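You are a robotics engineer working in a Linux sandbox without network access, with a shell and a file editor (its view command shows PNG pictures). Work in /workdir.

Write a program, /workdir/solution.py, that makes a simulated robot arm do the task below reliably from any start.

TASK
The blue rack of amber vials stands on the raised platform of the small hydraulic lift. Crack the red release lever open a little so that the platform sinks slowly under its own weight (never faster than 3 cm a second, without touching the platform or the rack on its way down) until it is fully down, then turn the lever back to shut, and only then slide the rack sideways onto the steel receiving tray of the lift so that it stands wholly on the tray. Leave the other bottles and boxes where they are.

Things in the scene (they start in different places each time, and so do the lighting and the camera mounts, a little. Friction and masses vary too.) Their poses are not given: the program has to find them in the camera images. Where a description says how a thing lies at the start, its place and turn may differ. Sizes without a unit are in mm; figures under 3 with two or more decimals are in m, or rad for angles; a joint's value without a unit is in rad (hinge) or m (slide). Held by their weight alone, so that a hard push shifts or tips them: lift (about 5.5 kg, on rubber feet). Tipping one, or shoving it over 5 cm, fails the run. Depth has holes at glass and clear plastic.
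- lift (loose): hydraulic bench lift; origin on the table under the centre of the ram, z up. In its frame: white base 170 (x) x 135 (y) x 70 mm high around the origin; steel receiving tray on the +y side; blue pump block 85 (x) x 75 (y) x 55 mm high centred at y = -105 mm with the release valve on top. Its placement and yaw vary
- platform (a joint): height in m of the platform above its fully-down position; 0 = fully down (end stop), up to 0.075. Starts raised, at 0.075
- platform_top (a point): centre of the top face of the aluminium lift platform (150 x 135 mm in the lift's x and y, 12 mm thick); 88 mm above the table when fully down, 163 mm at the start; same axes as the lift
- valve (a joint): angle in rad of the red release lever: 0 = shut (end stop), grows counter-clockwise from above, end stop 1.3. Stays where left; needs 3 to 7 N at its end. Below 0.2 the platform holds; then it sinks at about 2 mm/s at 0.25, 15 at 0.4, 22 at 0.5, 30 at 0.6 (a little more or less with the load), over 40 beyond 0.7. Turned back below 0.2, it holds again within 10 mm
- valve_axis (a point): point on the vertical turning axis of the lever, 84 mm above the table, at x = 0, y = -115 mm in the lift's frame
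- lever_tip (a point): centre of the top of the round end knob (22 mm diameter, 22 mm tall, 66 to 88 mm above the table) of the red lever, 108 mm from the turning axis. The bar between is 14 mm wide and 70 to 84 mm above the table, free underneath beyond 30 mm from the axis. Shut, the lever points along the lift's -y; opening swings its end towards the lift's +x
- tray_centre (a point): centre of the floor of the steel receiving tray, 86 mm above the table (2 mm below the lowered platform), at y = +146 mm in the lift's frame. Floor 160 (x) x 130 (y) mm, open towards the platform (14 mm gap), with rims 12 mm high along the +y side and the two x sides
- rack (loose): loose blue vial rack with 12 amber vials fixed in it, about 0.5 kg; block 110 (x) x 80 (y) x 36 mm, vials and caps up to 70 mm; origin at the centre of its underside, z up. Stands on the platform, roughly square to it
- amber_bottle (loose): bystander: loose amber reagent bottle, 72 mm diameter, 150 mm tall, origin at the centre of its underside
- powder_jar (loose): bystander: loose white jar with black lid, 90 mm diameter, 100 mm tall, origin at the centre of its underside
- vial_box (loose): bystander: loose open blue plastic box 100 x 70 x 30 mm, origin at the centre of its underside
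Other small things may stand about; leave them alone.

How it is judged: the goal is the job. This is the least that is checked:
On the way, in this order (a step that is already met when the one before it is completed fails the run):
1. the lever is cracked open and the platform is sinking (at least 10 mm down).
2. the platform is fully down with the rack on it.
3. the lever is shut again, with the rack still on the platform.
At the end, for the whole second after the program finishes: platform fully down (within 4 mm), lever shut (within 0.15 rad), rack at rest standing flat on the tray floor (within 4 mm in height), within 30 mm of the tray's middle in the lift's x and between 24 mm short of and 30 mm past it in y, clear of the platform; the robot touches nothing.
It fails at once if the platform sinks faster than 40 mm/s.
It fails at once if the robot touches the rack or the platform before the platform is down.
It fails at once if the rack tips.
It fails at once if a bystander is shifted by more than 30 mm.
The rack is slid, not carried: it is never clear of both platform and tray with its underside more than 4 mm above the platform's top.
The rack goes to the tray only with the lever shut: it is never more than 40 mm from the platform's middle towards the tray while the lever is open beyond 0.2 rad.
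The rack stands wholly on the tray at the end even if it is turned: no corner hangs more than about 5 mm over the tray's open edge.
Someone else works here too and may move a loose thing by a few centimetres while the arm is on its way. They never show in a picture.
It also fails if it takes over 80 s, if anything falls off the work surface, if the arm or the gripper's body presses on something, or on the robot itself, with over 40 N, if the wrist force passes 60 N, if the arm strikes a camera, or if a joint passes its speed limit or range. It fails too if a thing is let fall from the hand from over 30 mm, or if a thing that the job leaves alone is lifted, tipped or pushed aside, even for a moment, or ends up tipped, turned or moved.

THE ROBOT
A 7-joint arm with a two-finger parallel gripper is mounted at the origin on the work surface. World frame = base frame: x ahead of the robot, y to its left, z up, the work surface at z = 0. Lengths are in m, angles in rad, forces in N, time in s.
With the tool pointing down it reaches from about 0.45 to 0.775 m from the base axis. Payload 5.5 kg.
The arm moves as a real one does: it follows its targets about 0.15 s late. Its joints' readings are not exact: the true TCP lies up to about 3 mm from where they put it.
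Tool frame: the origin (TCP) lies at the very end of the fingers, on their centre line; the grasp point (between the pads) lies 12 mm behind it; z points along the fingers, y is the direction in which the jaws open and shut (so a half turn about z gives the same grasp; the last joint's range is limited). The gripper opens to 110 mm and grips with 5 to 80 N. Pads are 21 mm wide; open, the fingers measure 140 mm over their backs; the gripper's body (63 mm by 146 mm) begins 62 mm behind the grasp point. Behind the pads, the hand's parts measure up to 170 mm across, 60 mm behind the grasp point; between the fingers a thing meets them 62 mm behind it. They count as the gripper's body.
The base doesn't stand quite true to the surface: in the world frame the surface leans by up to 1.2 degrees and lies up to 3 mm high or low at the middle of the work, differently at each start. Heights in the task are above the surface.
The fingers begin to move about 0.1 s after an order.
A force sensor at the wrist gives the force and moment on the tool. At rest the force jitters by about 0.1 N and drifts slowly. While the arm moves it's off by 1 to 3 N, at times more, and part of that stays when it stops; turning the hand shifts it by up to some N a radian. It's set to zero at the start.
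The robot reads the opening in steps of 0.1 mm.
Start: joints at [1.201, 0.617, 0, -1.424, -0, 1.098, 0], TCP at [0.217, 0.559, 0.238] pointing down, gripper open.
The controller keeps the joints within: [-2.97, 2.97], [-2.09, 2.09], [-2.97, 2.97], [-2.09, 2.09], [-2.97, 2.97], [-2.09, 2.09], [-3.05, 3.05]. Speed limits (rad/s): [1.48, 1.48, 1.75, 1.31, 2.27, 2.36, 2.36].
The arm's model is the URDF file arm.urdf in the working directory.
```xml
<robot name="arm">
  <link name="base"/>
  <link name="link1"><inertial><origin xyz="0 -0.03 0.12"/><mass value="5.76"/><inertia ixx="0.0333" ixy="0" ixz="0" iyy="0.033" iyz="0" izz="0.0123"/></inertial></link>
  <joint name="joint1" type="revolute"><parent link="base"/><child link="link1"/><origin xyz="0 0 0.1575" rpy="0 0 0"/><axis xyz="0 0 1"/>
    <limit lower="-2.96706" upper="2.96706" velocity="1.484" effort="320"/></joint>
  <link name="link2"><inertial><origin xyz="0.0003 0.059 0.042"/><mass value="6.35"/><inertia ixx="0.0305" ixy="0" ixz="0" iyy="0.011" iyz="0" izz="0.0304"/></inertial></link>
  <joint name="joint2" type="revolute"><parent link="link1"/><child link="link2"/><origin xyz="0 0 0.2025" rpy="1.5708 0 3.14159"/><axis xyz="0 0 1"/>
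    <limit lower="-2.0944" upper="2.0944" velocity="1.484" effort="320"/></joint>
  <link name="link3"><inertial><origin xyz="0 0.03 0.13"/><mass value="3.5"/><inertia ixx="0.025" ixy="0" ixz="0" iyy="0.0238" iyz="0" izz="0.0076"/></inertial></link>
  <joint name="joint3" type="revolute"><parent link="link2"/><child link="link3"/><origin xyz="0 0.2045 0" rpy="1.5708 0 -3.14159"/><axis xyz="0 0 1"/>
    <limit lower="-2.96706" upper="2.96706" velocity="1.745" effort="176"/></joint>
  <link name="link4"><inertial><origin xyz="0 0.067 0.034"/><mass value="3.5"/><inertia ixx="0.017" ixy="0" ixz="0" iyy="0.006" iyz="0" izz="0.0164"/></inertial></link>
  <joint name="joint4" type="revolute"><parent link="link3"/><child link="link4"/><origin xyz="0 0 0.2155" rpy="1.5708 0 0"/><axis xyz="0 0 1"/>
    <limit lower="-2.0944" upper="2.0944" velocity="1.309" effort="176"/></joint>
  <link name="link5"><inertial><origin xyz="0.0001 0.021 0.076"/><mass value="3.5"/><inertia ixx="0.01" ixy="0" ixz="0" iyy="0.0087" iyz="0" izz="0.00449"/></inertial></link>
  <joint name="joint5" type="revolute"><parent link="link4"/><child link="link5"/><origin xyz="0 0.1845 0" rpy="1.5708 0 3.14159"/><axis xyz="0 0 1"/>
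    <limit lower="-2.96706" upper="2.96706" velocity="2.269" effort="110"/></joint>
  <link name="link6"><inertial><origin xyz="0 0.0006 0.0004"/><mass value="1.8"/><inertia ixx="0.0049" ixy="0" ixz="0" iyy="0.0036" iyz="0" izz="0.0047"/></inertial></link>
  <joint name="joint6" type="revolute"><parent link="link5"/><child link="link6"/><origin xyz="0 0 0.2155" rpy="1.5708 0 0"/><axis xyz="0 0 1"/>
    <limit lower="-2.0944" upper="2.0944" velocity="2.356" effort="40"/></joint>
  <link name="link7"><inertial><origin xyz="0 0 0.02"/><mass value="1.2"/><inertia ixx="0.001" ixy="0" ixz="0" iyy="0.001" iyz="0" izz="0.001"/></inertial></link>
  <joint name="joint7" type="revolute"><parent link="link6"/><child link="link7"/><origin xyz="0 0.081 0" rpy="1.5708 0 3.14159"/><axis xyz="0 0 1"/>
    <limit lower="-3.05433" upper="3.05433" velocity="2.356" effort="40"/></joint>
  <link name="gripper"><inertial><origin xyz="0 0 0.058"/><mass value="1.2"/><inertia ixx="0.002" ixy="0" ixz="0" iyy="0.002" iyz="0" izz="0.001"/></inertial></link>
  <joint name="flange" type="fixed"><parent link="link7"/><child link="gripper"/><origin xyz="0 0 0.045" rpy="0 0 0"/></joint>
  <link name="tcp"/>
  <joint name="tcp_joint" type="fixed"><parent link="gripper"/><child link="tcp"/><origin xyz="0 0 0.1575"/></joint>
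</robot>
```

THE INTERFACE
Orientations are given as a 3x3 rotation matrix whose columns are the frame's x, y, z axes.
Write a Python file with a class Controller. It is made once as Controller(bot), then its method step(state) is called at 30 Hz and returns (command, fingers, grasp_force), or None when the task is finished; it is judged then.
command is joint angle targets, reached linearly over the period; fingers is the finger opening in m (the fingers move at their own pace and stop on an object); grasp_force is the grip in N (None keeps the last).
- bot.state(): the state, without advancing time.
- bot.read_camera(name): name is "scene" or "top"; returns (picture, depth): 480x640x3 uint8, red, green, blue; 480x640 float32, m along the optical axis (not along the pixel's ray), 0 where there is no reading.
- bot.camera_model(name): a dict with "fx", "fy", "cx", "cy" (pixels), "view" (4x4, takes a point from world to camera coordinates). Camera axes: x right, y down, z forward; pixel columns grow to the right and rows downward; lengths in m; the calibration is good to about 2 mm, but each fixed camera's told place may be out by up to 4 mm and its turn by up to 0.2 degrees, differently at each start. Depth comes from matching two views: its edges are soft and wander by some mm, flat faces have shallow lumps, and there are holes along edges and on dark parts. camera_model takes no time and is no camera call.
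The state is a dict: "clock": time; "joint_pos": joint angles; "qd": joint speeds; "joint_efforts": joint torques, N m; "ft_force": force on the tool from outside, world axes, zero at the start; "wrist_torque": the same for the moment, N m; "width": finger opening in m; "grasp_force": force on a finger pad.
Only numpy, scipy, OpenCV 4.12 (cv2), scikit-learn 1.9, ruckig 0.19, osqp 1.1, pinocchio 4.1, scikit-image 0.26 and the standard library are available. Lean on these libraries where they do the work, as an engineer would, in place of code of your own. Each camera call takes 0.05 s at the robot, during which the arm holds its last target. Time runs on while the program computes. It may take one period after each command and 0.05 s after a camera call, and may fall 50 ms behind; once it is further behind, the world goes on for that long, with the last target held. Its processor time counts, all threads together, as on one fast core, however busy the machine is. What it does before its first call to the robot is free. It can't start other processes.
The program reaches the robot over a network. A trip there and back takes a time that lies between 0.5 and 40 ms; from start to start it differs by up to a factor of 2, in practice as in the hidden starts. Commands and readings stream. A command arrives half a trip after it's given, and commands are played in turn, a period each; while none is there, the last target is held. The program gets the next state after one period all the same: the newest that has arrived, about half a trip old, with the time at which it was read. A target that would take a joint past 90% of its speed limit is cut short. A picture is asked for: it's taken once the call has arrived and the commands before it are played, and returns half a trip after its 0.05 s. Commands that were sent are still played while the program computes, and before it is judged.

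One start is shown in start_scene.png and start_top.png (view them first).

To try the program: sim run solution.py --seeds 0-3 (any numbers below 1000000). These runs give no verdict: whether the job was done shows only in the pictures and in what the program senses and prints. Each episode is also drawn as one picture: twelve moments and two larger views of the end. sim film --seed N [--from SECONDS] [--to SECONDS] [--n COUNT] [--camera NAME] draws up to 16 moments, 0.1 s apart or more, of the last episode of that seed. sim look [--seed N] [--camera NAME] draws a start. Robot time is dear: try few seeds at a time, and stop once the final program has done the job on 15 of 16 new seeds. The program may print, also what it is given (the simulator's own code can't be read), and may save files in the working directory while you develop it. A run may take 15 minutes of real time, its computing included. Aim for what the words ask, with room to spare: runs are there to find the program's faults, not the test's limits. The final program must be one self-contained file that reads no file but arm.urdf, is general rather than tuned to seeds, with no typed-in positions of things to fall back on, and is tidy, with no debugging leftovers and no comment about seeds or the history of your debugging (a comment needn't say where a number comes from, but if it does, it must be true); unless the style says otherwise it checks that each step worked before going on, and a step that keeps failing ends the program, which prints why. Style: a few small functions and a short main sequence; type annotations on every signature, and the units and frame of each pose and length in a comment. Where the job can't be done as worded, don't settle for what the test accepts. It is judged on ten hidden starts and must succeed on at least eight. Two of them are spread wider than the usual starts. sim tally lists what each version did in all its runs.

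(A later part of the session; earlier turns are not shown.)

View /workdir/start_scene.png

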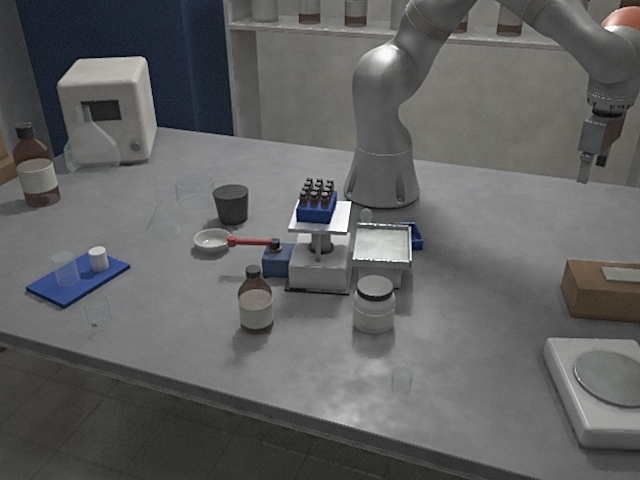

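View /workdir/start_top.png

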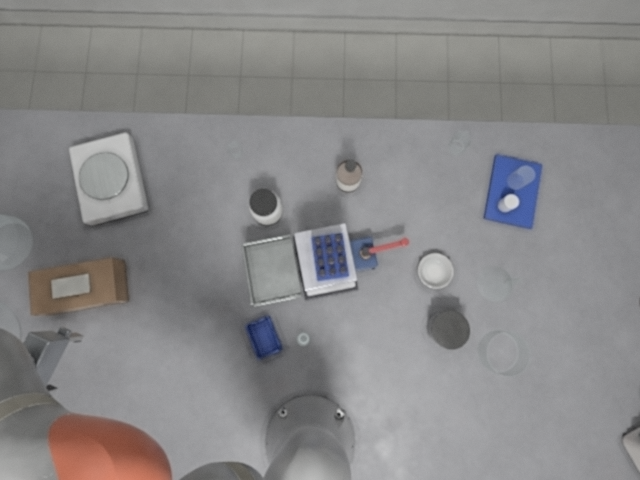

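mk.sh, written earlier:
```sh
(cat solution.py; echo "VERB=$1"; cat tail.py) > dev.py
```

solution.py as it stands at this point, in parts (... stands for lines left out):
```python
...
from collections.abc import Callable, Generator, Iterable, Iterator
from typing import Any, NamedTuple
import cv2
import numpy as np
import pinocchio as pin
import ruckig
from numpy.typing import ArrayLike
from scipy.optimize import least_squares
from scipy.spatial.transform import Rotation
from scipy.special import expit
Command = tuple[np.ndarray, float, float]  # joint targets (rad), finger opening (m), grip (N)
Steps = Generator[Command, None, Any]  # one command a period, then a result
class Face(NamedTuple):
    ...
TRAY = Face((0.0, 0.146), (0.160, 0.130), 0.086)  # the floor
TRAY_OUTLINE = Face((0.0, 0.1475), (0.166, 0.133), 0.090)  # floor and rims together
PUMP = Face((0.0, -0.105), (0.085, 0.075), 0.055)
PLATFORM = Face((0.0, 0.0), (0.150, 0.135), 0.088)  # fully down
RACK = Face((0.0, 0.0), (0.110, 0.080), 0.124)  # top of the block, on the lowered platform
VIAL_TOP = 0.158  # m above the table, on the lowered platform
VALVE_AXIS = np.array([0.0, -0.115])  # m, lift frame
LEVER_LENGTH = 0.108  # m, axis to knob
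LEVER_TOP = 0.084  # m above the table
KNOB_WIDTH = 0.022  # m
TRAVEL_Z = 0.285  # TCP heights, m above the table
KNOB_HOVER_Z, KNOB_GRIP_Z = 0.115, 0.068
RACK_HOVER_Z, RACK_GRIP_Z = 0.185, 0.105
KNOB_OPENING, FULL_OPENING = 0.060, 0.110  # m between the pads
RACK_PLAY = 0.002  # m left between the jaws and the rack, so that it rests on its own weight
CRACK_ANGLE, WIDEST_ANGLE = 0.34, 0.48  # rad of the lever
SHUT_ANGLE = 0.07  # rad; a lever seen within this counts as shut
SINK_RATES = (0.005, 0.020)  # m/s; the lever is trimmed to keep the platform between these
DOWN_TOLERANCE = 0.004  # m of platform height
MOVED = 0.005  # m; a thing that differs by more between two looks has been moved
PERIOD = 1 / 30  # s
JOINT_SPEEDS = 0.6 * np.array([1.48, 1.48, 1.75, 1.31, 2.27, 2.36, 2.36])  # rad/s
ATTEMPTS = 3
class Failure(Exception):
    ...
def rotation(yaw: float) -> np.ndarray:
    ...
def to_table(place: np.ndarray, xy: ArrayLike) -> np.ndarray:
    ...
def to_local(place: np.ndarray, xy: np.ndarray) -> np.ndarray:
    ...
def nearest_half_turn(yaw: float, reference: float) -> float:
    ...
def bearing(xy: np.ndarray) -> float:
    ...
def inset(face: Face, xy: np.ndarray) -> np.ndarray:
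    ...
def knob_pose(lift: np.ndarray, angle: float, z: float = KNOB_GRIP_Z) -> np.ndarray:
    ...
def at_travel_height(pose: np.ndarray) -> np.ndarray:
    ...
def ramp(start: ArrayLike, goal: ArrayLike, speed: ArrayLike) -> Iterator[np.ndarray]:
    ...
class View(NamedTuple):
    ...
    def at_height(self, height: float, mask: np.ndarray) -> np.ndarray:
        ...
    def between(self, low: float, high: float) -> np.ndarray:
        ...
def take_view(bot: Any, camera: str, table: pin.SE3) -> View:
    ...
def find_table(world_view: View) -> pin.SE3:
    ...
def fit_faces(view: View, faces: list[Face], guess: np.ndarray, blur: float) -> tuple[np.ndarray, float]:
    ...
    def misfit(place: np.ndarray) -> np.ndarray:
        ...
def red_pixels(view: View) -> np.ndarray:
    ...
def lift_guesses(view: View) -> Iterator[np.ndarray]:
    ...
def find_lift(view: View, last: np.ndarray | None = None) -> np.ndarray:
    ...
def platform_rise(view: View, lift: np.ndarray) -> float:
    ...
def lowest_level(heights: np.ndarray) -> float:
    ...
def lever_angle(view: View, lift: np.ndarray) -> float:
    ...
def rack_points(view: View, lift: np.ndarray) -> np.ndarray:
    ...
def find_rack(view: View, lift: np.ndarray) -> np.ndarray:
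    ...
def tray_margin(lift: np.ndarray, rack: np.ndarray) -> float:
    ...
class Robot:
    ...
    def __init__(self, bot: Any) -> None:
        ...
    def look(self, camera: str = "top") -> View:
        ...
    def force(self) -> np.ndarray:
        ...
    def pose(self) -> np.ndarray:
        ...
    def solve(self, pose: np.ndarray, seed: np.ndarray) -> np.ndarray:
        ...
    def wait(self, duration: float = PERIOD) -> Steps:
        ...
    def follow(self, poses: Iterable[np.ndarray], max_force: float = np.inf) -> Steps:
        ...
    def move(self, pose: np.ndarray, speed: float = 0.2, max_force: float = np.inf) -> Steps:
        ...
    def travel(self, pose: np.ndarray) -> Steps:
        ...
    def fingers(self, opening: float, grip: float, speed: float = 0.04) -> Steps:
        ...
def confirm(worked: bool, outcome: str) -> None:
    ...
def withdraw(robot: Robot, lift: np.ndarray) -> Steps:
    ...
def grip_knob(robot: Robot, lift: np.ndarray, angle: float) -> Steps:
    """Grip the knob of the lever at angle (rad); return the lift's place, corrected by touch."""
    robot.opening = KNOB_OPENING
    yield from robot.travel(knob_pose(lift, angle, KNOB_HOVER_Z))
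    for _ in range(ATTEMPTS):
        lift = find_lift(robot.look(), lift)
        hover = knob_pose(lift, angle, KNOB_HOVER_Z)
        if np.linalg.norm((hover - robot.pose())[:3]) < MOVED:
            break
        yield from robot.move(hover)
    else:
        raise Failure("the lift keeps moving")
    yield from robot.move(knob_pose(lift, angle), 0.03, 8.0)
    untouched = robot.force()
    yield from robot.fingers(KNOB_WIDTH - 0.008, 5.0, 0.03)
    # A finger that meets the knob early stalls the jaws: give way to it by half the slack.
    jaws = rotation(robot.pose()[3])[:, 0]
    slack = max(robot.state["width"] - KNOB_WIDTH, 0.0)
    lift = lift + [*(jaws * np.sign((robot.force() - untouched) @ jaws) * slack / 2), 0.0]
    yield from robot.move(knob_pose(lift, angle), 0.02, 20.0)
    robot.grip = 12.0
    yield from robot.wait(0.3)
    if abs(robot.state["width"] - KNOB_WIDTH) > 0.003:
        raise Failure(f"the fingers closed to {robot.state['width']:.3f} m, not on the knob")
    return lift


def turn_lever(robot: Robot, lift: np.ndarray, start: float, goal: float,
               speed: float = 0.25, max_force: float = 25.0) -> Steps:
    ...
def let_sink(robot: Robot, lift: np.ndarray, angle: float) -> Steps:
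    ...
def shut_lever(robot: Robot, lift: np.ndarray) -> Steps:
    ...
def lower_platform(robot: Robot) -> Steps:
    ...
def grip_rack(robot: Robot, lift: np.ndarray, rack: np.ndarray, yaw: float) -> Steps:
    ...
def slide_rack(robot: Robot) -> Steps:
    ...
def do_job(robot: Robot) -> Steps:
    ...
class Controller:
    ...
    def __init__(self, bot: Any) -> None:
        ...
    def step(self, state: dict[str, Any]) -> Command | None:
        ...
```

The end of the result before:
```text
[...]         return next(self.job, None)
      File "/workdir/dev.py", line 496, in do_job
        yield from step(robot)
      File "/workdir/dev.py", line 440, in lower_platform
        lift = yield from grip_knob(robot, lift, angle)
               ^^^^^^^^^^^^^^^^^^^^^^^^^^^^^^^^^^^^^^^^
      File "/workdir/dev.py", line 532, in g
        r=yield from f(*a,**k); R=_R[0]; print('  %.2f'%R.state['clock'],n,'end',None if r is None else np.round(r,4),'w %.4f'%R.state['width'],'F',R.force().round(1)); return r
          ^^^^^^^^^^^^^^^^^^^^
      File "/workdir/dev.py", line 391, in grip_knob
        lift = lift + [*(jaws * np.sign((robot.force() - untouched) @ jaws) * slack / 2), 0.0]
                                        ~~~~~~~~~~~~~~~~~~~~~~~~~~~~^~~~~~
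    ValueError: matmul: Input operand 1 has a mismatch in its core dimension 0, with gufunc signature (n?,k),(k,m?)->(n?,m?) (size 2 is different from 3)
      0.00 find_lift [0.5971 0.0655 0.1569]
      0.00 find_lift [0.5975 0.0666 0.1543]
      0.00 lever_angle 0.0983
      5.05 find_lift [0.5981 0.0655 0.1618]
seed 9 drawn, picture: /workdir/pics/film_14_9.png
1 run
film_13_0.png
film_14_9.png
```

```bash
cd /workdir; sed -i 's/np.sign((robot.force() - untouched) @ jaws)/np.sign((robot.force() - untouched)[:2] @ jaws)/' solution.py
grep -q '^TRAY_MARGIN' solution.py || sed -i 's/^MOVED = /TRAY_MARGIN = 0.008  # m by which every corner of the rack must end inside the tray\nMOVED = /' solution.py
grep -n '^def \|^class \|^TRAY_M' solution.py | tr '\n' ' ' | cut -c1-3000; sh mk.sh 1; sim run dev.py --seeds 9-9
```

```text
26:class Face(NamedTuple): 54:TRAY_MARGIN = 0.008  # m by which every corner of the rack must end inside the tray 62:class Failure(Exception): 68:def rotation(yaw: float) -> np.ndarray: 73:def to_table(place: np.ndarray, xy: ArrayLike) -> np.ndarray: 78:def to_local(place: np.ndarray, xy: np.ndarray) -> np.ndarray: 83:def nearest_half_turn(yaw: float, reference: float) -> float: 88:def bearing(xy: np.ndarray) -> float: 93:def inset(face: Face, xy: np.ndarray) -> np.ndarray: 98:def knob_pose(lift: np.ndarray, angle: float, z: float = KNOB_GRIP_Z) -> np.ndarray: 105:def at_travel_height(pose: np.ndarray) -> np.ndarray: 110:def ramp(start: ArrayLike, goal: ArrayLike, speed: ArrayLike) -> Iterator[np.ndarray]: 125:class View(NamedTuple): 142:def take_view(bot: Any, camera: str, table: pin.SE3) -> View: 154:def find_table(world_view: View) -> pin.SE3: 164:def fit_faces(view: View, faces: list[Face], guess: np.ndarray, blur: float) -> tuple[np.ndarray, float]: 188:def red_pixels(view: View) -> np.ndarray: 194:def lift_guesses(view: View) -> Iterator[np.ndarray]: 207:def find_lift(view: View, last: np.ndarray | None = None) -> np.ndarray: 220:def platform_rise(view: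 View, lift: np.ndarray) -> float: 230:def lowest_level(heights: np.ndarray) -> float: 235:def lever_angle(view: View, lift: np.ndarray) -> float: 245:def rack_points(view: View, lift: np.ndarray) -> np.ndarray: 255:def find_rack(view: View, lift: np.ndarray) -> np.ndarray: 265:def tray_margin(lift: np.ndarray, rack: np.ndarray) -> float: 273:class Robot: 359:def confirm(worked: bool, outcome: str) -> None: 366:def withdraw(robot: Robot, lift: np.ndarray) -> Steps: 374:def grip_knob(robot: Robot, lift: np.ndarray, angle: float) -> Steps: 401:def turn_lever(robot: Robot, lift: np.ndarray, start: float, goal: float, 408:def let_sink(robot: Robot, lift: np.ndarray, angle: float) -> Steps: 428:def shut_lever(robot: Robot, lift: np.ndarray) -> Steps: 436:def lower_platform(robot: Robot) -> Steps: 457:def grip_rack(robot: Robot, lift: np.ndarray, rack: np.ndarray, yaw: float) -> Steps: 471:def slide_rack(robot: Robot) -> Steps: 490:def do_job(robot: Robot) -> Steps: 507:class Controller: 
seed 9: ran (51.39 s, 0.97 s of it while the program computed)
  peaks (forces smoothed over 0.04 s; joint_speed as a share of its limit): {'wrist_N': 13.49, 'joint_speed': 0.6}
  printed:
      0.00 find_lift [0.5971 0.0655 0.1569]
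      0.00 find_lift [0.5975 0.0666 0.1543]
      0.00 lever_angle 0.0983
      5.05 find_lift [0.5981 0.0655 0.1618]
      10.44 grip_knob end [0.5981 0.0655 0.1618] w 0.0217 F [-7.3 -4.8  1. ]
      18.38 let_sink end None w 0.0217 F [-9.9  0.9  3.2]
      23.32 shut_lever end None w 0.0217 F [-0.4 -1.4 -3.9]
      27.89 find_lift [0.5967 0.0648 0.1529]
      27.89 lever_angle 0.0429
    the platform is at -0.0004 m and the lever at 0.043 rad
      27.89 find_lift [0.5971 0.0648 0.1545]
      27.89 rack_points [0.6109 0.0697 0.6113 0.0692]
      27.89 find_rack [0.6146 0.0702 1.713 ]
      27.89 rack_points [0.6335 0.0772 0.6255 0.0772]
      31.41 rack_points [0.6368 0.0854 0.628  0.082 ]
      36.89 grip_rack end None w 0.0799 F [-1.5  0.6  0.6]
      49.86 find_lift [0.5965 0.0653 0.1555]
      49.86 rack_points [0.5744 0.2045 0.5752 0.2047]
      49.86 find_rack [ 0.5786  0.2071 -2.9583]
    the rack's outermost corner is 0.020 m inside the tray
    done
    data/log286194699.pkl max sink 13.3 mm/s
    0.0:74.4 0.0:74.8 0.0:74.8 5.0:74.3 12.1:66.5 12.8:58.6 13.0:54.8 13.7:47.1 14.0:43.9 14.6:35.1 14.9:32.3 15.6:24.6 15.8:20.7 16.5:14.3 16.8:10.3 17.4:3.0 17.7:0.2 18.4:0.0 27.9:-0.3 27.9:-0.4 27.9:-0.8 49.9:-1.9
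seed 9 drawn, picture: /workdir/pics/film_15_9.png
1 run
```

View /workdir/pics/film_15_9.png

```bash
cd /workdir; cat > lg.py <<'E'
import pickle,sys,numpy as np
L,vs,rs=pickle.load(open(sys.argv[1],'rb'));a,b,n=map(float,sys.argv[2:5])
for r in L[(L[:,0]>a)&(L[:,0]<b)][::int(n)]:
    c,s=np.cos(r[4]),np.sin(r[4])
    print('%.2f  %.1f %.1f %.1f yaw %.3f | jaw %.1f side %.1f z %.1f | w %.1f g %.1f cmd %.1f'%(r[0],*r[1:4]*1000,r[4],c*r[5]+s*r[6],-s*r[5]+c*r[6],r[7],r[8]*1000,r[9],r[10]*1000))
E
python lg.py data/log286194699.pkl 5 13 4; python lg.py data/log286194699.pkl 18 25 3;python lg.py data/log286194699.pkl 31 48 8
```

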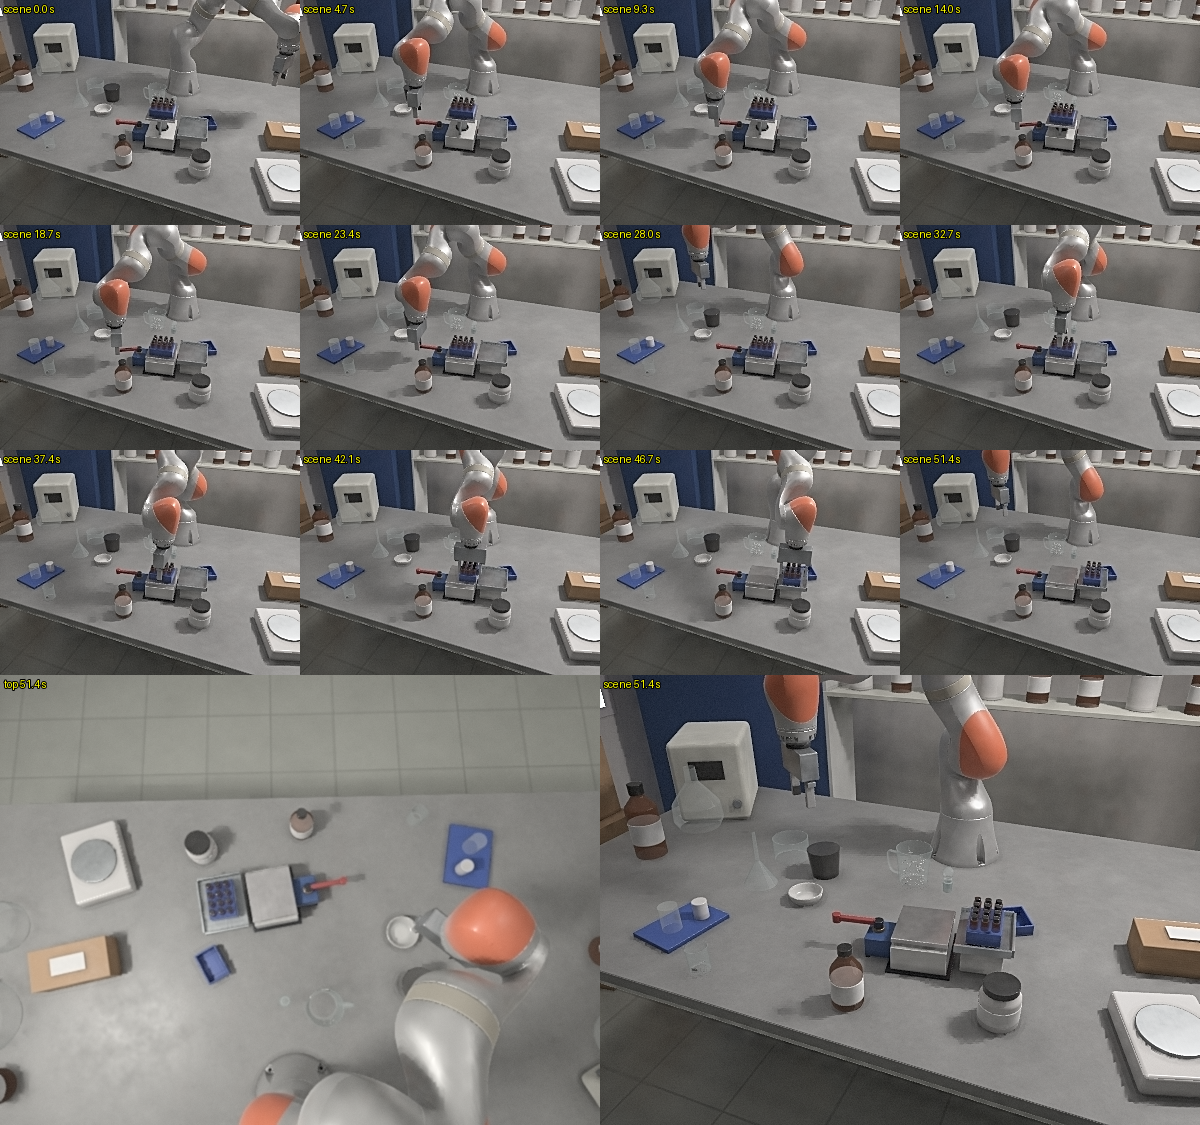

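```text
5.02  642.2 -151.6 115.0 yaw 0.253 | jaw -3.9 side 0.7 z -0.2 | w 60.0 g 0.0 cmd 60.0
5.41  642.2 -151.6 114.8 yaw 0.253 | jaw -3.8 side 0.7 z 0.2 | w 60.0 g 0.0 cmd 60.0
5.54  642.3 -151.7 113.3 yaw 0.253 | jaw -3.7 side 0.7 z 0.2 | w 60.0 g 0.0 cmd 60.0
5.67  642.4 -151.7 110.2 yaw 0.253 | jaw -4.0 side 0.5 z 0.2 | w 60.0 g 0.0 cmd 60.0
5.81  642.6 -151.8 106.2 yaw 0.254 | jaw -3.8 side 0.7 z 0.1 | w 60.0 g 0.0 cmd 60.0
5.94  642.8 -151.8 102.2 yaw 0.255 | jaw -4.0 side 0.8 z -0.1 | w 60.0 g 0.0 cmd 60.0
6.08  643.0 -151.9 98.2 yaw 0.255 | jaw -3.5 side 0.6 z -0.3 | w 60.0 g 0.0 cmd 60.0
6.21  643.2 -152.0 94.2 yaw 0.256 | jaw -3.7 side 1.1 z -0.6 | w 60.0 g 0.0 cmd 60.0
6.34  643.4 -152.0 90.2 yaw 0.257 | jaw -4.1 side 0.8 z -0.4 | w 60.0 g 0.0 cmd 60.0
6.47  643.5 -152.1 86.2 yaw 0.257 | jaw -3.3 side 0.7 z -0.2 | w 60.0 g 0.0 cmd 60.0
6.61  643.7 -152.2 82.2 yaw 0.258 | jaw -3.6 side 1.0 z -0.5 | w 60.0 g 0.0 cmd 60.0
6.74  643.9 -152.2 78.2 yaw 0.259 | jaw -3.9 side 0.7 z -0.4 | w 60.0 g 0.0 cmd 60.0
6.88  644.1 -152.3 74.3 yaw 0.259 | jaw -3.9 side 0.8 z -0.1 | w 60.0 g 0.0 cmd 60.0
7.01  644.3 -152.4 70.7 yaw 0.260 | jaw -4.2 side 1.0 z 0.0 | w 60.0 g 0.0 cmd 60.0
7.14  644.4 -152.4 68.6 yaw 0.260 | jaw -3.8 side 0.5 z -0.4 | w 60.0 g 0.0 cmd 60.0
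7.28  644.4 -152.4 68.0 yaw 0.260 | jaw -3.8 side 0.5 z -0.5 | w 60.0 g 0.0 cmd 60.0
7.41  644.4 -152.4 68.0 yaw 0.260 | jaw -3.8 side 0.7 z -0.3 | w 60.0 g 0.0 cmd 60.0
7.54  644.4 -152.4 68.0 yaw 0.260 | jaw -3.9 side 0.6 z -0.3 | w 60.0 g 0.0 cmd 60.0
7.67  644.4 -152.4 68.0 yaw 0.260 | jaw -3.8 side 0.7 z -0.2 | w 60.0 g 0.0 cmd 59.7
7.81  644.4 -152.4 68.0 yaw 0.260 | jaw -4.0 side 0.6 z -0.2 | w 59.9 g 0.0 cmd 58.2
7.94  644.4 -152.4 68.0 yaw 0.260 | jaw -3.8 side 0.8 z -0.1 | w 58.7 g 0.0 cmd 55.2
8.07  644.4 -152.4 68.0 yaw 0.260 | jaw -3.8 side 0.6 z -0.2 | w 55.9 g 0.0 cmd 51.2
8.21  644.4 -152.4 68.0 yaw 0.260 | jaw -3.9 side 0.6 z -0.1 | w 52.2 g 0.0 cmd 47.2
8.34  644.4 -152.4 68.0 yaw 0.260 | jaw -3.8 side 0.7 z -0.0 | w 48.3 g 0.0 cmd 43.2
8.47  644.4 -152.4 68.0 yaw 0.260 | jaw -3.9 side 0.7 z 0.0 | w 44.2 g 0.0 cmd 39.2
8.61  644.4 -152.4 68.0 yaw 0.260 | jaw -3.8 side 0.7 z -0.3 | w 40.3 g 0.0 cmd 35.2
8.74  644.4 -152.4 68.0 yaw 0.260 | jaw -3.9 side 0.9 z -0.2 | w 36.2 g 0.0 cmd 31.2
8.88  644.4 -152.4 68.0 yaw 0.260 | jaw -5.6 side 0.7 z 0.2 | w 32.2 g 1.3 cmd 27.2
9.01  644.4 -152.4 68.0 yaw 0.260 | jaw -7.8 side -0.9 z 0.7 | w 28.2 g 1.9 cmd 23.2
9.14  644.4 -152.4 68.0 yaw 0.260 | jaw -8.8 side -2.1 z 1.3 | w 24.2 g 2.4 cmd 19.3
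9.28  644.4 -152.4 68.0 yaw 0.260 | jaw -8.4 side -2.6 z 1.0 | w 21.8 g 5.0 cmd 16.0
9.41  644.4 -152.4 68.0 yaw 0.260 | jaw -8.3 side -2.7 z 1.0 | w 21.8 g 5.0 cmd 14.3
9.54  644.4 -152.4 68.0 yaw 0.260 | jaw -8.4 side -2.7 z 1.0 | w 21.8 g 5.0 cmd 14.0
9.68  644.4 -152.4 68.0 yaw 0.260 | jaw -8.4 side -2.7 z 1.1 | w 21.8 g 5.0 cmd 14.0
9.81  644.4 -152.4 68.0 yaw 0.260 | jaw -8.3 side -2.8 z 1.1 | w 21.8 g 5.0 cmd 14.0
9.94  644.4 -152.4 68.0 yaw 0.260 | jaw -8.4 side -2.7 z 0.9 | w 21.8 g 5.0 cmd 14.0
10.07  644.4 -152.4 68.0 yaw 0.260 | jaw -8.4 side -2.7 z 1.0 | w 21.8 g 5.0 cmd 14.0
10.21  644.4 -152.4 68.0 yaw 0.260 | jaw -8.4 side -2.8 z 1.1 | w 21.7 g 12.0 cmd 14.0
10.34  644.4 -152.4 68.0 yaw 0.260 | jaw -8.4 side -2.8 z 1.1 | w 21.7 g 12.0 cmd 14.0
10.47  644.4 -152.4 68.0 yaw 0.260 | jaw -8.4 side -2.8 z 0.9 | w 21.7 g 12.0 cmd 14.0
10.61  645.1 -152.2 68.0 yaw 0.267 | jaw -8.6 side -2.6 z 1.1 | w 21.7 g 12.0 cmd 14.0
10.74  647.1 -151.7 68.0 yaw 0.286 | jaw -8.9 side -1.7 z 1.3 | w 21.7 g 12.0 cmd 14.0
10.88  650.2 -150.7 68.0 yaw 0.316 | jaw -8.8 side -1.2 z 1.8 | w 21.7 g 12.0 cmd 14.0
11.01  653.6 -149.5 68.0 yaw 0.350 | jaw -9.0 side 0.1 z 1.2 | w 21.7 g 12.0 cmd 14.0
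11.14  657.0 -148.2 68.0 yaw 0.383 | jaw -9.4 side 1.1 z 2.2 | w 21.7 g 12.0 cmd 14.0
11.28  660.3 -146.8 68.0 yaw 0.416 | jaw -8.4 side 2.2 z 2.2 | w 21.7 g 12.0 cmd 14.0
11.41  663.6 -145.3 68.0 yaw 0.450 | jaw -8.1 side 2.8 z 2.3 | w 21.7 g 12.0 cmd 14.0
11.54  666.4 -143.9 68.0 yaw 0.479 | jaw -8.1 side 3.5 z 2.7 | w 21.7 g 12.0 cmd 14.0
11.68  668.1 -143.0 68.0 yaw 0.497 | jaw -8.7 side 5.1 z 2.3 | w 21.7 g 12.0 cmd 14.0
11.81  668.6 -142.7 68.0 yaw 0.502 | jaw -8.0 side 5.7 z 3.1 | w 21.7 g 12.0 cmd 14.0
11.94  668.6 -142.7 68.0 yaw 0.502 | jaw -8.1 side 5.4 z 3.2 | w 21.7 g 12.0 cmd 14.0
12.07  668.6 -142.7 68.0 yaw 0.502 | jaw -8.3 side 5.7 z 3.2 | w 21.7 g 12.0 cmd 14.0
12.26  668.6 -142.7 68.0 yaw 0.502 | jaw -8.3 side 5.4 z 3.1 | w 21.7 g 12.0 cmd 14.0
12.39  668.6 -142.7 68.0 yaw 0.502 | jaw -8.2 side 5.6 z 3.1 | w 21.7 g 12.0 cmd 14.0
12.53  668.6 -142.7 68.0 yaw 0.502 | jaw -8.3 side 5.6 z 3.0 | w 21.7 g 12.0 cmd 14.0
12.66  668.6 -142.7 68.0 yaw 0.502 | jaw -8.3 side 5.6 z 3.2 | w 21.7 g 12.0 cmd 14.0
12.84  668.6 -142.7 68.0 yaw 0.502 | jaw -8.3 side 5.6 z 3.1 | w 21.7 g 12.0 cmd 14.0
12.97  668.6 -142.7 68.0 yaw 0.502 | jaw -8.3 side 5.7 z 3.1 | w 21.7 g 12.0 cmd 14.0
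18.01  668.6 -142.7 68.0 yaw 0.502 | jaw -8.4 side 5.5 z 3.1 | w 21.7 g 12.0 cmd 14.0
18.11  668.6 -142.7 68.0 yaw 0.502 | jaw -8.3 side 5.6 z 3.2 | w 21.7 g 12.0 cmd 14.0
18.21  668.6 -142.7 68.0 yaw 0.502 | jaw -8.4 side 5.4 z 3.3 | w 21.7 g 12.0 cmd 14.0
18.31  668.6 -142.7 68.0 yaw 0.502 | jaw -8.2 side 5.5 z 3.2 | w 21.7 g 12.0 cmd 14.0
18.46  668.5 -142.7 68.0 yaw 0.502 | jaw -8.3 side 5.5 z 3.1 | w 21.7 g 12.0 cmd 14.0
18.56  668.2 -142.9 68.0 yaw 0.498 | jaw -8.2 side 5.5 z 3.2 | w 21.7 g 12.0 cmd 14.0
18.66  667.2 -143.5 68.0 yaw 0.487 | jaw -6.3 side 4.6 z 2.3 | w 21.7 g 12.0 cmd 14.0
18.76  665.5 -144.4 68.0 yaw 0.469 | jaw -0.9 side 3.8 z 0.1 | w 21.7 g 12.0 cmd 14.0
18.86  663.2 -145.5 68.0 yaw 0.446 | jaw -0.8 side 3.9 z 0.3 | w 21.7 g 12.0 cmd 14.0
18.96  660.7 -146.6 68.0 yaw 0.421 | jaw -0.6 side 3.1 z -0.2 | w 21.7 g 12.0 cmd 14.0
19.06  658.2 -147.7 68.0 yaw 0.396 | jaw -0.6 side 1.3 z -0.8 | w 21.7 g 12.0 cmd 14.0
19.16  655.7 -148.7 68.0 yaw 0.371 | jaw -1.7 side 1.0 z -1.5 | w 21.7 g 12.0 cmd 14.0
19.26  653.2 -149.7 68.0 yaw 0.346 | jaw -0.7 side 0.2 z -2.0 | w 21.7 g 12.0 cmd 14.0
19.36  650.7 -150.5 68.0 yaw 0.321 | jaw -0.3 side -0.5 z -1.6 | w 21.7 g 12.0 cmd 14.0
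19.46  648.2 -151.3 68.0 yaw 0.297 | jaw 0.1 side -0.6 z -2.3 | w 21.7 g 12.0 cmd 14.0
19.56  646.2 -151.9 68.0 yaw 0.278 | jaw -0.7 side -2.2 z -2.7 | w 21.7 g 12.0 cmd 14.0
19.66  645.1 -152.2 68.0 yaw 0.266 | jaw -0.3 side -2.7 z -2.6 | w 21.7 g 12.0 cmd 14.0
19.76  644.6 -152.3 68.0 yaw 0.262 | jaw -0.1 side -3.2 z -2.3 | w 21.7 g 12.0 cmd 14.0
19.86  644.6 -152.4 68.0 yaw 0.262 | jaw 0.0 side -2.8 z -2.7 | w 21.7 g 12.0 cmd 14.0
19.96  644.6 -152.4 68.0 yaw 0.262 | jaw -0.4 side -3.4 z -3.0 | w 21.7 g 12.0 cmd 14.0
20.06  644.6 -152.4 68.0 yaw 0.262 | jaw 0.0 side -3.5 z -3.0 | w 21.7 g 12.0 cmd 14.0
20.16  644.6 -152.4 68.0 yaw 0.262 | jaw -0.2 side -3.5 z -2.9 | w 21.7 g 12.0 cmd 14.0
20.26  644.4 -152.4 68.0 yaw 0.260 | jaw -0.1 side -3.5 z -2.9 | w 21.7 g 12.0 cmd 14.0
20.36  644.2 -152.5 68.0 yaw 0.258 | jaw -0.1 side -3.4 z -3.0 | w 21.7 g 12.0 cmd 14.0
20.46  643.7 -152.6 68.0 yaw 0.254 | jaw 0.1 side -3.6 z -2.7 | w 21.7 g 12.0 cmd 14.0
20.56  643.2 -152.7 68.0 yaw 0.249 | jaw -0.2 side -3.8 z -2.9 | w 21.7 g 12.0 cmd 14.0
20.66  642.7 -152.8 68.0 yaw 0.244 | jaw 0.2 side -3.9 z -2.6 | w 21.7 g 12.0 cmd 14.0
20.76  642.2 -153.0 68.0 yaw 0.239 | jaw 0.0 side -4.1 z -2.8 | w 21.7 g 12.0 cmd 14.0
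20.86  641.7 -153.1 68.0 yaw 0.234 | jaw 0.2 side -3.9 z -2.8 | w 21.7 g 12.0 cmd 14.0
20.96  641.1 -153.2 68.0 yaw 0.229 | jaw 0.0 side -4.7 z -2.9 | w 21.7 g 12.0 cmd 14.0
21.06  640.6 -153.3 68.0 yaw 0.224 | jaw 0.1 side -4.5 z -2.9 | w 21.7 g 12.0 cmd 14.0
21.16  640.1 -153.5 68.0 yaw 0.219 | jaw -0.1 side -4.5 z -3.2 | w 21.7 g 12.0 cmd 14.0
21.26  639.5 -153.6 68.0 yaw 0.214 | jaw 0.3 side -4.6 z -3.2 | w 21.7 g 12.0 cmd 14.0
21.36  639.0 -153.7 68.0 yaw 0.209 | jaw -0.1 side -4.9 z -3.2 | w 21.7 g 12.0 cmd 14.0
21.46  638.5 -153.8 68.0 yaw 0.204 | jaw 0.0 side -4.8 z -3.1 | w 21.7 g 12.0 cmd 14.0
21.56  638.0 -153.9 68.0 yaw 0.199 | jaw -0.0 side -5.1 z -3.5 | w 21.7 g 12.0 cmd 14.0
21.66  637.4 -154.0 68.0 yaw 0.194 | jaw 0.1 side -4.8 z -3.4 | w 21.7 g 12.0 cmd 14.0
21.76  636.9 -154.1 68.0 yaw 0.189 | jaw 0.1 side -5.1 z -3.4 | w 21.7 g 12.0 cmd 14.0
21.86  636.4 -154.2 68.0 yaw 0.184 | jaw 0.2 side -5.4 z -3.4 | w 21.7 g 12.0 cmd 14.0
21.96  635.8 -154.3 68.0 yaw 0.179 | jaw 0.2 side -5.5 z -3.3 | w 21.7 g 12.0 cmd 14.0
22.06  635.3 -154.4 68.0 yaw 0.174 | jaw 0.3 side -5.8 z -3.4 | w 21.7 g 12.0 cmd 14.0
22.16  634.8 -154.5 68.0 yaw 0.169 | jaw 0.5 side -5.8 z -3.4 | w 21.7 g 12.0 cmd 14.0
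22.26  634.2 -154.6 68.0 yaw 0.164 | jaw 0.3 side -5.6 z -3.8 | w 21.7 g 12.0 cmd 14.0
22.36  633.7 -154.7 68.0 yaw 0.159 | jaw 0.5 side -6.2 z -3.5 | w 21.7 g 12.0 cmd 14.0
22.46  633.2 -154.8 68.0 yaw 0.154 | jaw 0.6 side -6.3 z -3.6 | w 21.7 g 12.0 cmd 14.0
22.56  632.6 -154.8 68.0 yaw 0.149 | jaw 0.8 side -6.3 z -3.8 | w 21.7 g 12.0 cmd 14.0
22.66  632.1 -154.9 68.0 yaw 0.144 | jaw 0.4 side -6.6 z -3.9 | w 21.7 g 12.0 cmd 14.0
22.76  631.6 -155.0 68.0 yaw 0.139 | jaw 0.5 side -7.0 z -3.6 | w 21.7 g 12.0 cmd 14.0
22.86  631.0 -155.1 68.0 yaw 0.134 | jaw 0.5 side -7.1 z -3.6 | w 21.7 g 12.0 cmd 14.0
22.96  630.5 -155.1 68.0 yaw 0.129 | jaw 0.6 side -6.8 z -4.3 | w 21.7 g 12.0 cmd 14.0
23.06  631.6 -155.5 68.1 yaw 0.134 | jaw 6.0 side -6.3 z -6.0 | w 21.7 g 12.0 cmd 14.0
23.16  631.6 -155.5 68.1 yaw 0.134 | jaw 2.6 side -3.5 z -6.0 | w 21.7 g 12.0 cmd 14.0
23.26  631.6 -155.5 68.1 yaw 0.134 | jaw -0.1 side -1.7 z -4.1 | w 21.7 g 12.0 cmd 14.0
23.36  631.6 -155.5 68.1 yaw 0.134 | jaw -0.8 side -1.3 z -3.9 | w 21.7 g 12.0 cmd 21.7
23.46  631.6 -155.5 68.1 yaw 0.134 | jaw -1.0 side -1.0 z -3.7 | w 21.7 g 8.4 cmd 22.3
23.56  631.6 -155.5 68.1 yaw 0.134 | jaw -1.4 side -0.4 z -2.9 | w 21.9 g 1.3 cmd 24.0
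23.66  631.6 -155.5 68.1 yaw 0.134 | jaw -4.1 side 0.5 z -0.2 | w 22.9 g 0.0 cmd 26.9
23.76  631.6 -155.5 68.1 yaw 0.134 | jaw -4.0 side 0.4 z -0.2 | w 24.9 g 0.0 cmd 30.4
23.86  631.6 -155.5 68.1 yaw 0.134 | jaw -4.1 side 0.3 z -0.3 | w 28.1 g 0.0 cmd 33.7
23.96  631.6 -155.5 68.1 yaw 0.134 | jaw -3.9 side 0.4 z -0.1 | w 31.6 g 0.0 cmd 36.2
24.06  631.6 -155.5 68.1 yaw 0.134 | jaw -4.0 side 0.4 z -0.2 | w 34.6 g 0.0 cmd 37.4
24.16  631.6 -155.5 68.1 yaw 0.134 | jaw -4.1 side 0.3 z -0.2 | w 36.5 g 0.0 cmd 37.7
24.26  631.6 -155.5 68.1 yaw 0.134 | jaw -4.0 side 0.3 z -0.2 | w 37.5 g 0.0 cmd 37.7
24.36  631.6 -155.5 68.1 yaw 0.134 | jaw -4.0 side 0.3 z -0.1 | w 37.7 g 0.0 cmd 37.7
24.46  631.6 -155.5 68.1 yaw 0.134 | jaw -4.0 side 0.4 z -0.1 | w 37.7 g 0.0 cmd 37.7
24.56  631.6 -155.5 68.3 yaw 0.134 | jaw -4.0 side 0.4 z -0.1 | w 37.7 g 0.0 cmd 37.7
24.66  631.6 -155.5 71.2 yaw 0.134 | jaw -4.0 side 0.3 z -0.4 | w 37.7 g 0.0 cmd 37.7
24.76  631.6 -155.5 79.7 yaw 0.134 | jaw -3.9 side 0.4 z -0.8 | w 37.7 g 0.0 cmd 37.7
24.86  631.6 -155.5 94.2 yaw 0.134 | jaw -3.5 side 0.5 z -2.0 | w 37.7 g 0.0 cmd 37.7
24.96  631.6 -155.5 113.1 yaw 0.134 | jaw -3.8 side 0.9 z -1.2 | w 37.7 g 0.0 cmd 37.7
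31.01  614.6 70.2 187.3 yaw -2.999 | jaw 0.0 side -0.7 z -1.1 | w 110.0 g 0.0 cmd 110.0
31.27  614.6 70.2 185.0 yaw -2.999 | jaw 0.2 side -1.0 z -0.6 | w 110.0 g 0.0 cmd 110.0
31.59  614.6 70.2 184.5 yaw -2.999 | jaw 0.3 side -0.8 z -0.0 | w 110.0 g 0.0 cmd 110.0
31.86  614.6 70.2 179.2 yaw -2.999 | jaw 0.5 side -0.9 z -0.1 | w 110.0 g 0.0 cmd 110.0
32.12  614.6 70.2 171.3 yaw -2.999 | jaw -0.0 side -0.7 z -0.2 | w 110.0 g 0.0 cmd 110.0
32.39  614.6 70.2 163.3 yaw -2.999 | jaw 0.1 side -0.8 z -0.0 | w 110.0 g 0.0 cmd 110.0
32.66  614.6 70.2 155.3 yaw -2.999 | jaw 0.2 side -0.6 z -0.3 | w 110.0 g 0.0 cmd 110.0
32.92  614.6 70.2 147.3 yaw -2.999 | jaw -0.0 side -0.5 z -0.5 | w 110.0 g 0.0 cmd 110.0
33.19  614.6 70.2 139.3 yaw -2.999 | jaw -0.6 side -0.2 z -0.6 | w 110.0 g 0.0 cmd 110.0
33.46  614.6 70.2 131.3 yaw -2.999 | jaw 0.4 side -0.6 z -0.4 | w 110.0 g 0.0 cmd 110.0
33.73  614.6 70.2 123.3 yaw -2.999 | jaw -0.2 side -0.7 z 0.5 | w 110.0 g 0.0 cmd 110.0
33.99  614.6 70.2 115.3 yaw -2.999 | jaw 0.3 side -0.6 z 0.0 | w 110.0 g 0.0 cmd 110.0
34.26  614.6 70.2 107.7 yaw -2.999 | jaw -0.5 side -0.6 z -0.3 | w 110.0 g 0.0 cmd 110.0
34.52  614.6 70.2 105.0 yaw -2.999 | jaw -0.0 side -1.0 z -0.4 | w 110.0 g 0.0 cmd 110.0
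34.79  614.6 70.2 105.0 yaw -2.999 | jaw -0.1 side -0.9 z -0.1 | w 110.0 g 0.0 cmd 110.0
35.06  614.6 70.2 105.0 yaw -2.999 | jaw -0.2 side -0.9 z -0.1 | w 109.9 g 0.0 cmd 108.2
35.33  614.6 70.2 105.0 yaw -2.999 | jaw -0.1 side -0.9 z -0.4 | w 105.9 g 0.0 cmd 101.2
35.59  614.6 70.2 105.0 yaw -2.999 | jaw -0.1 side -1.0 z -0.2 | w 98.3 g 0.0 cmd 93.2
35.86  614.6 70.2 105.0 yaw -2.999 | jaw -0.1 side -0.9 z -0.3 | w 90.2 g 0.0 cmd 85.2
36.12  614.6 70.2 105.0 yaw -2.999 | jaw 1.9 side -0.7 z 0.9 | w 82.2 g 1.0 cmd 77.2
36.39  614.6 70.2 105.0 yaw -2.999 | jaw 1.4 side -1.0 z 0.5 | w 79.9 g 15.0 cmd 72.3
36.66  614.6 70.2 105.0 yaw -2.999 | jaw 1.5 side -0.9 z 0.6 | w 79.9 g 15.0 cmd 72.0
36.92  614.6 70.2 105.0 yaw -3.000 | jaw 1.4 side -0.8 z 0.5 | w 79.9 g 15.0 cmd 72.0
37.19  613.9 70.1 105.0 yaw -3.061 | jaw -0.4 side -0.5 z -0.5 | w 79.9 g 15.0 cmd 72.0
37.46  612.1 69.8 105.0 yaw 3.069 | jaw -0.8 side -0.1 z -1.0 | w 79.9 g 15.0 cmd 72.0
37.73  610.3 69.5 105.0 yaw 2.909 | jaw -0.4 side -0.1 z -0.7 | w 79.9 g 15.0 cmd 72.0
37.99  608.4 69.2 105.0 yaw 2.749 | jaw -0.3 side 0.9 z -0.2 | w 79.9 g 15.0 cmd 72.0
38.26  606.6 69.0 105.0 yaw 2.589 | jaw -0.1 side 0.8 z -0.1 | w 79.9 g 15.0 cmd 72.0
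38.52  604.8 68.7 105.0 yaw 2.429 | jaw -0.5 side 2.2 z -0.2 | w 79.9 g 15.0 cmd 72.0
38.79  602.9 68.4 105.0 yaw 2.269 | jaw -1.4 side 1.1 z -0.1 | w 79.9 g 15.0 cmd 72.0
39.06  601.1 68.1 105.0 yaw 2.109 | jaw -1.2 side 2.3 z 0.2 | w 79.9 g 15.0 cmd 72.0
39.33  599.3 67.8 105.0 yaw 1.949 | jaw -1.0 side 2.1 z -0.9 | w 79.9 g 15.0 cmd 72.0
39.59  597.5 67.5 105.0 yaw 1.794 | jaw -1.6 side 1.6 z -0.8 | w 79.9 g 15.0 cmd 72.0
39.86  596.7 67.4 105.0 yaw 1.726 | jaw -1.4 side 2.6 z -0.5 | w 79.9 g 15.0 cmd 72.0
40.12  596.7 67.4 105.0 yaw 1.725 | jaw -1.5 side 2.5 z -0.5 | w 79.9 g 15.0 cmd 72.0
40.39  596.7 67.4 105.0 yaw 1.725 | jaw -1.4 side 2.0 z -0.1 | w 80.0 g 0.0 cmd 81.1
40.66  596.7 67.4 105.0 yaw 1.725 | jaw -1.4 side 2.0 z -0.2 | w 81.8 g 0.0 cmd 81.9
40.92  596.7 67.4 105.0 yaw 1.725 | jaw -1.5 side 1.7 z -0.2 | w 81.9 g 0.0 cmd 81.9
41.19  596.2 70.6 105.0 yaw 1.725 | jaw -1.7 side 1.9 z -0.1 | w 81.9 g 0.0 cmd 81.9
41.46  594.7 80.4 105.0 yaw 1.725 | jaw -2.8 side 2.1 z -0.2 | w 81.9 g 0.9 cmd 81.9
41.73  593.0 91.1 105.0 yaw 1.725 | jaw -3.6 side 2.2 z -0.5 | w 81.9 g 0.9 cmd 81.9
41.99  591.4 101.8 105.0 yaw 1.725 | jaw -3.1 side 1.5 z -0.0 | w 81.9 g 0.9 cmd 81.9
42.26  589.7 112.4 105.0 yaw 1.725 | jaw -3.1 side 1.5 z 0.2 | w 81.9 g 0.9 cmd 81.9
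42.52  588.0 123.1 105.0 yaw 1.725 | jaw -3.4 side 1.5 z 0.1 | w 81.9 g 0.9 cmd 81.9
42.79  586.4 133.8 105.0 yaw 1.725 | jaw -3.5 side 2.1 z 1.0 | w 81.9 g 1.0 cmd 81.9
43.06  584.7 144.4 105.0 yaw 1.725 | jaw -3.8 side 2.0 z 1.9 | w 81.9 g 1.2 cmd 81.9
43.33  583.1 155.1 105.0 yaw 1.725 | jaw -2.1 side 1.8 z -1.2 | w 81.9 g 0.5 cmd 81.9
43.59  581.4 165.8 105.0 yaw 1.725 | jaw -2.5 side 2.3 z -1.9 | w 81.9 g 0.6 cmd 81.9
43.86  579.7 176.4 105.0 yaw 1.725 | jaw -2.4 side 2.4 z -1.2 | w 81.9 g 0.6 cmd 81.9
44.12  578.1 187.1 105.0 yaw 1.725 | jaw -3.4 side 2.1 z -0.8 | w 81.9 g 0.8 cmd 81.9
44.39  576.4 197.8 105.0 yaw 1.725 | jaw -3.1 side 1.9 z -0.5 | w 81.9 g 0.8 cmd 81.9
44.66  575.0 207.0 105.0 yaw 1.725 | jaw -3.3 side 1.4 z -0.3 | w 81.9 g 0.8 cmd 81.9
44.92  574.7 209.1 105.0 yaw 1.725 | jaw -2.9 side 1.5 z 0.1 | w 81.9 g 0.8 cmd 81.9
45.19  574.7 209.1 105.0 yaw 1.725 | jaw -3.1 side 1.9 z -0.2 | w 81.9 g 0.8 cmd 81.9
45.46  574.7 209.1 105.0 yaw 1.725 | jaw -1.4 side 1.7 z 0.0 | w 82.6 g 0.0 cmd 86.0
45.73  574.7 209.1 105.0 yaw 1.725 | jaw -1.4 side 1.8 z -0.0 | w 89.4 g 0.0 cmd 94.9
45.99  574.7 209.1 105.0 yaw 1.725 | jaw -1.4 side 1.9 z -0.1 | w 96.7 g 0.0 cmd 97.9
46.26  574.7 209.1 105.0 yaw 1.725 | jaw -1.4 side 1.7 z -0.1 | w 97.9 g 0.0 cmd 97.9
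46.52  574.6 209.1 110.3 yaw 1.725 | jaw -1.3 side 1.6 z -0.5 | w 97.9 g 0.0 cmd 97.9
46.79  574.7 209.1 150.0 yaw 1.725 | jaw -1.3 side 2.1 z -1.9 | w 97.9 g 0.0 cmd 97.9
47.06  574.7 209.1 203.3 yaw 1.725 | jaw -1.8 side 2.1 z -1.0 | w 97.9 g 0.0 cmd 97.9
47.33  574.7 209.1 256.0 yaw 1.725 | jaw -1.4 side 2.0 z -0.3 | w 97.9 g 0.0 cmd 97.9
47.59  574.7 209.1 283.9 yaw 1.725 | jaw -1.8 side 1.4 z 1.3 | w 97.9 g 0.0 cmd 97.9
47.86  574.7 209.1 285.0 yaw 1.725 | jaw -1.6 side 2.1 z -0.1 | w 97.9 g 0.0 cmd 97.9
```

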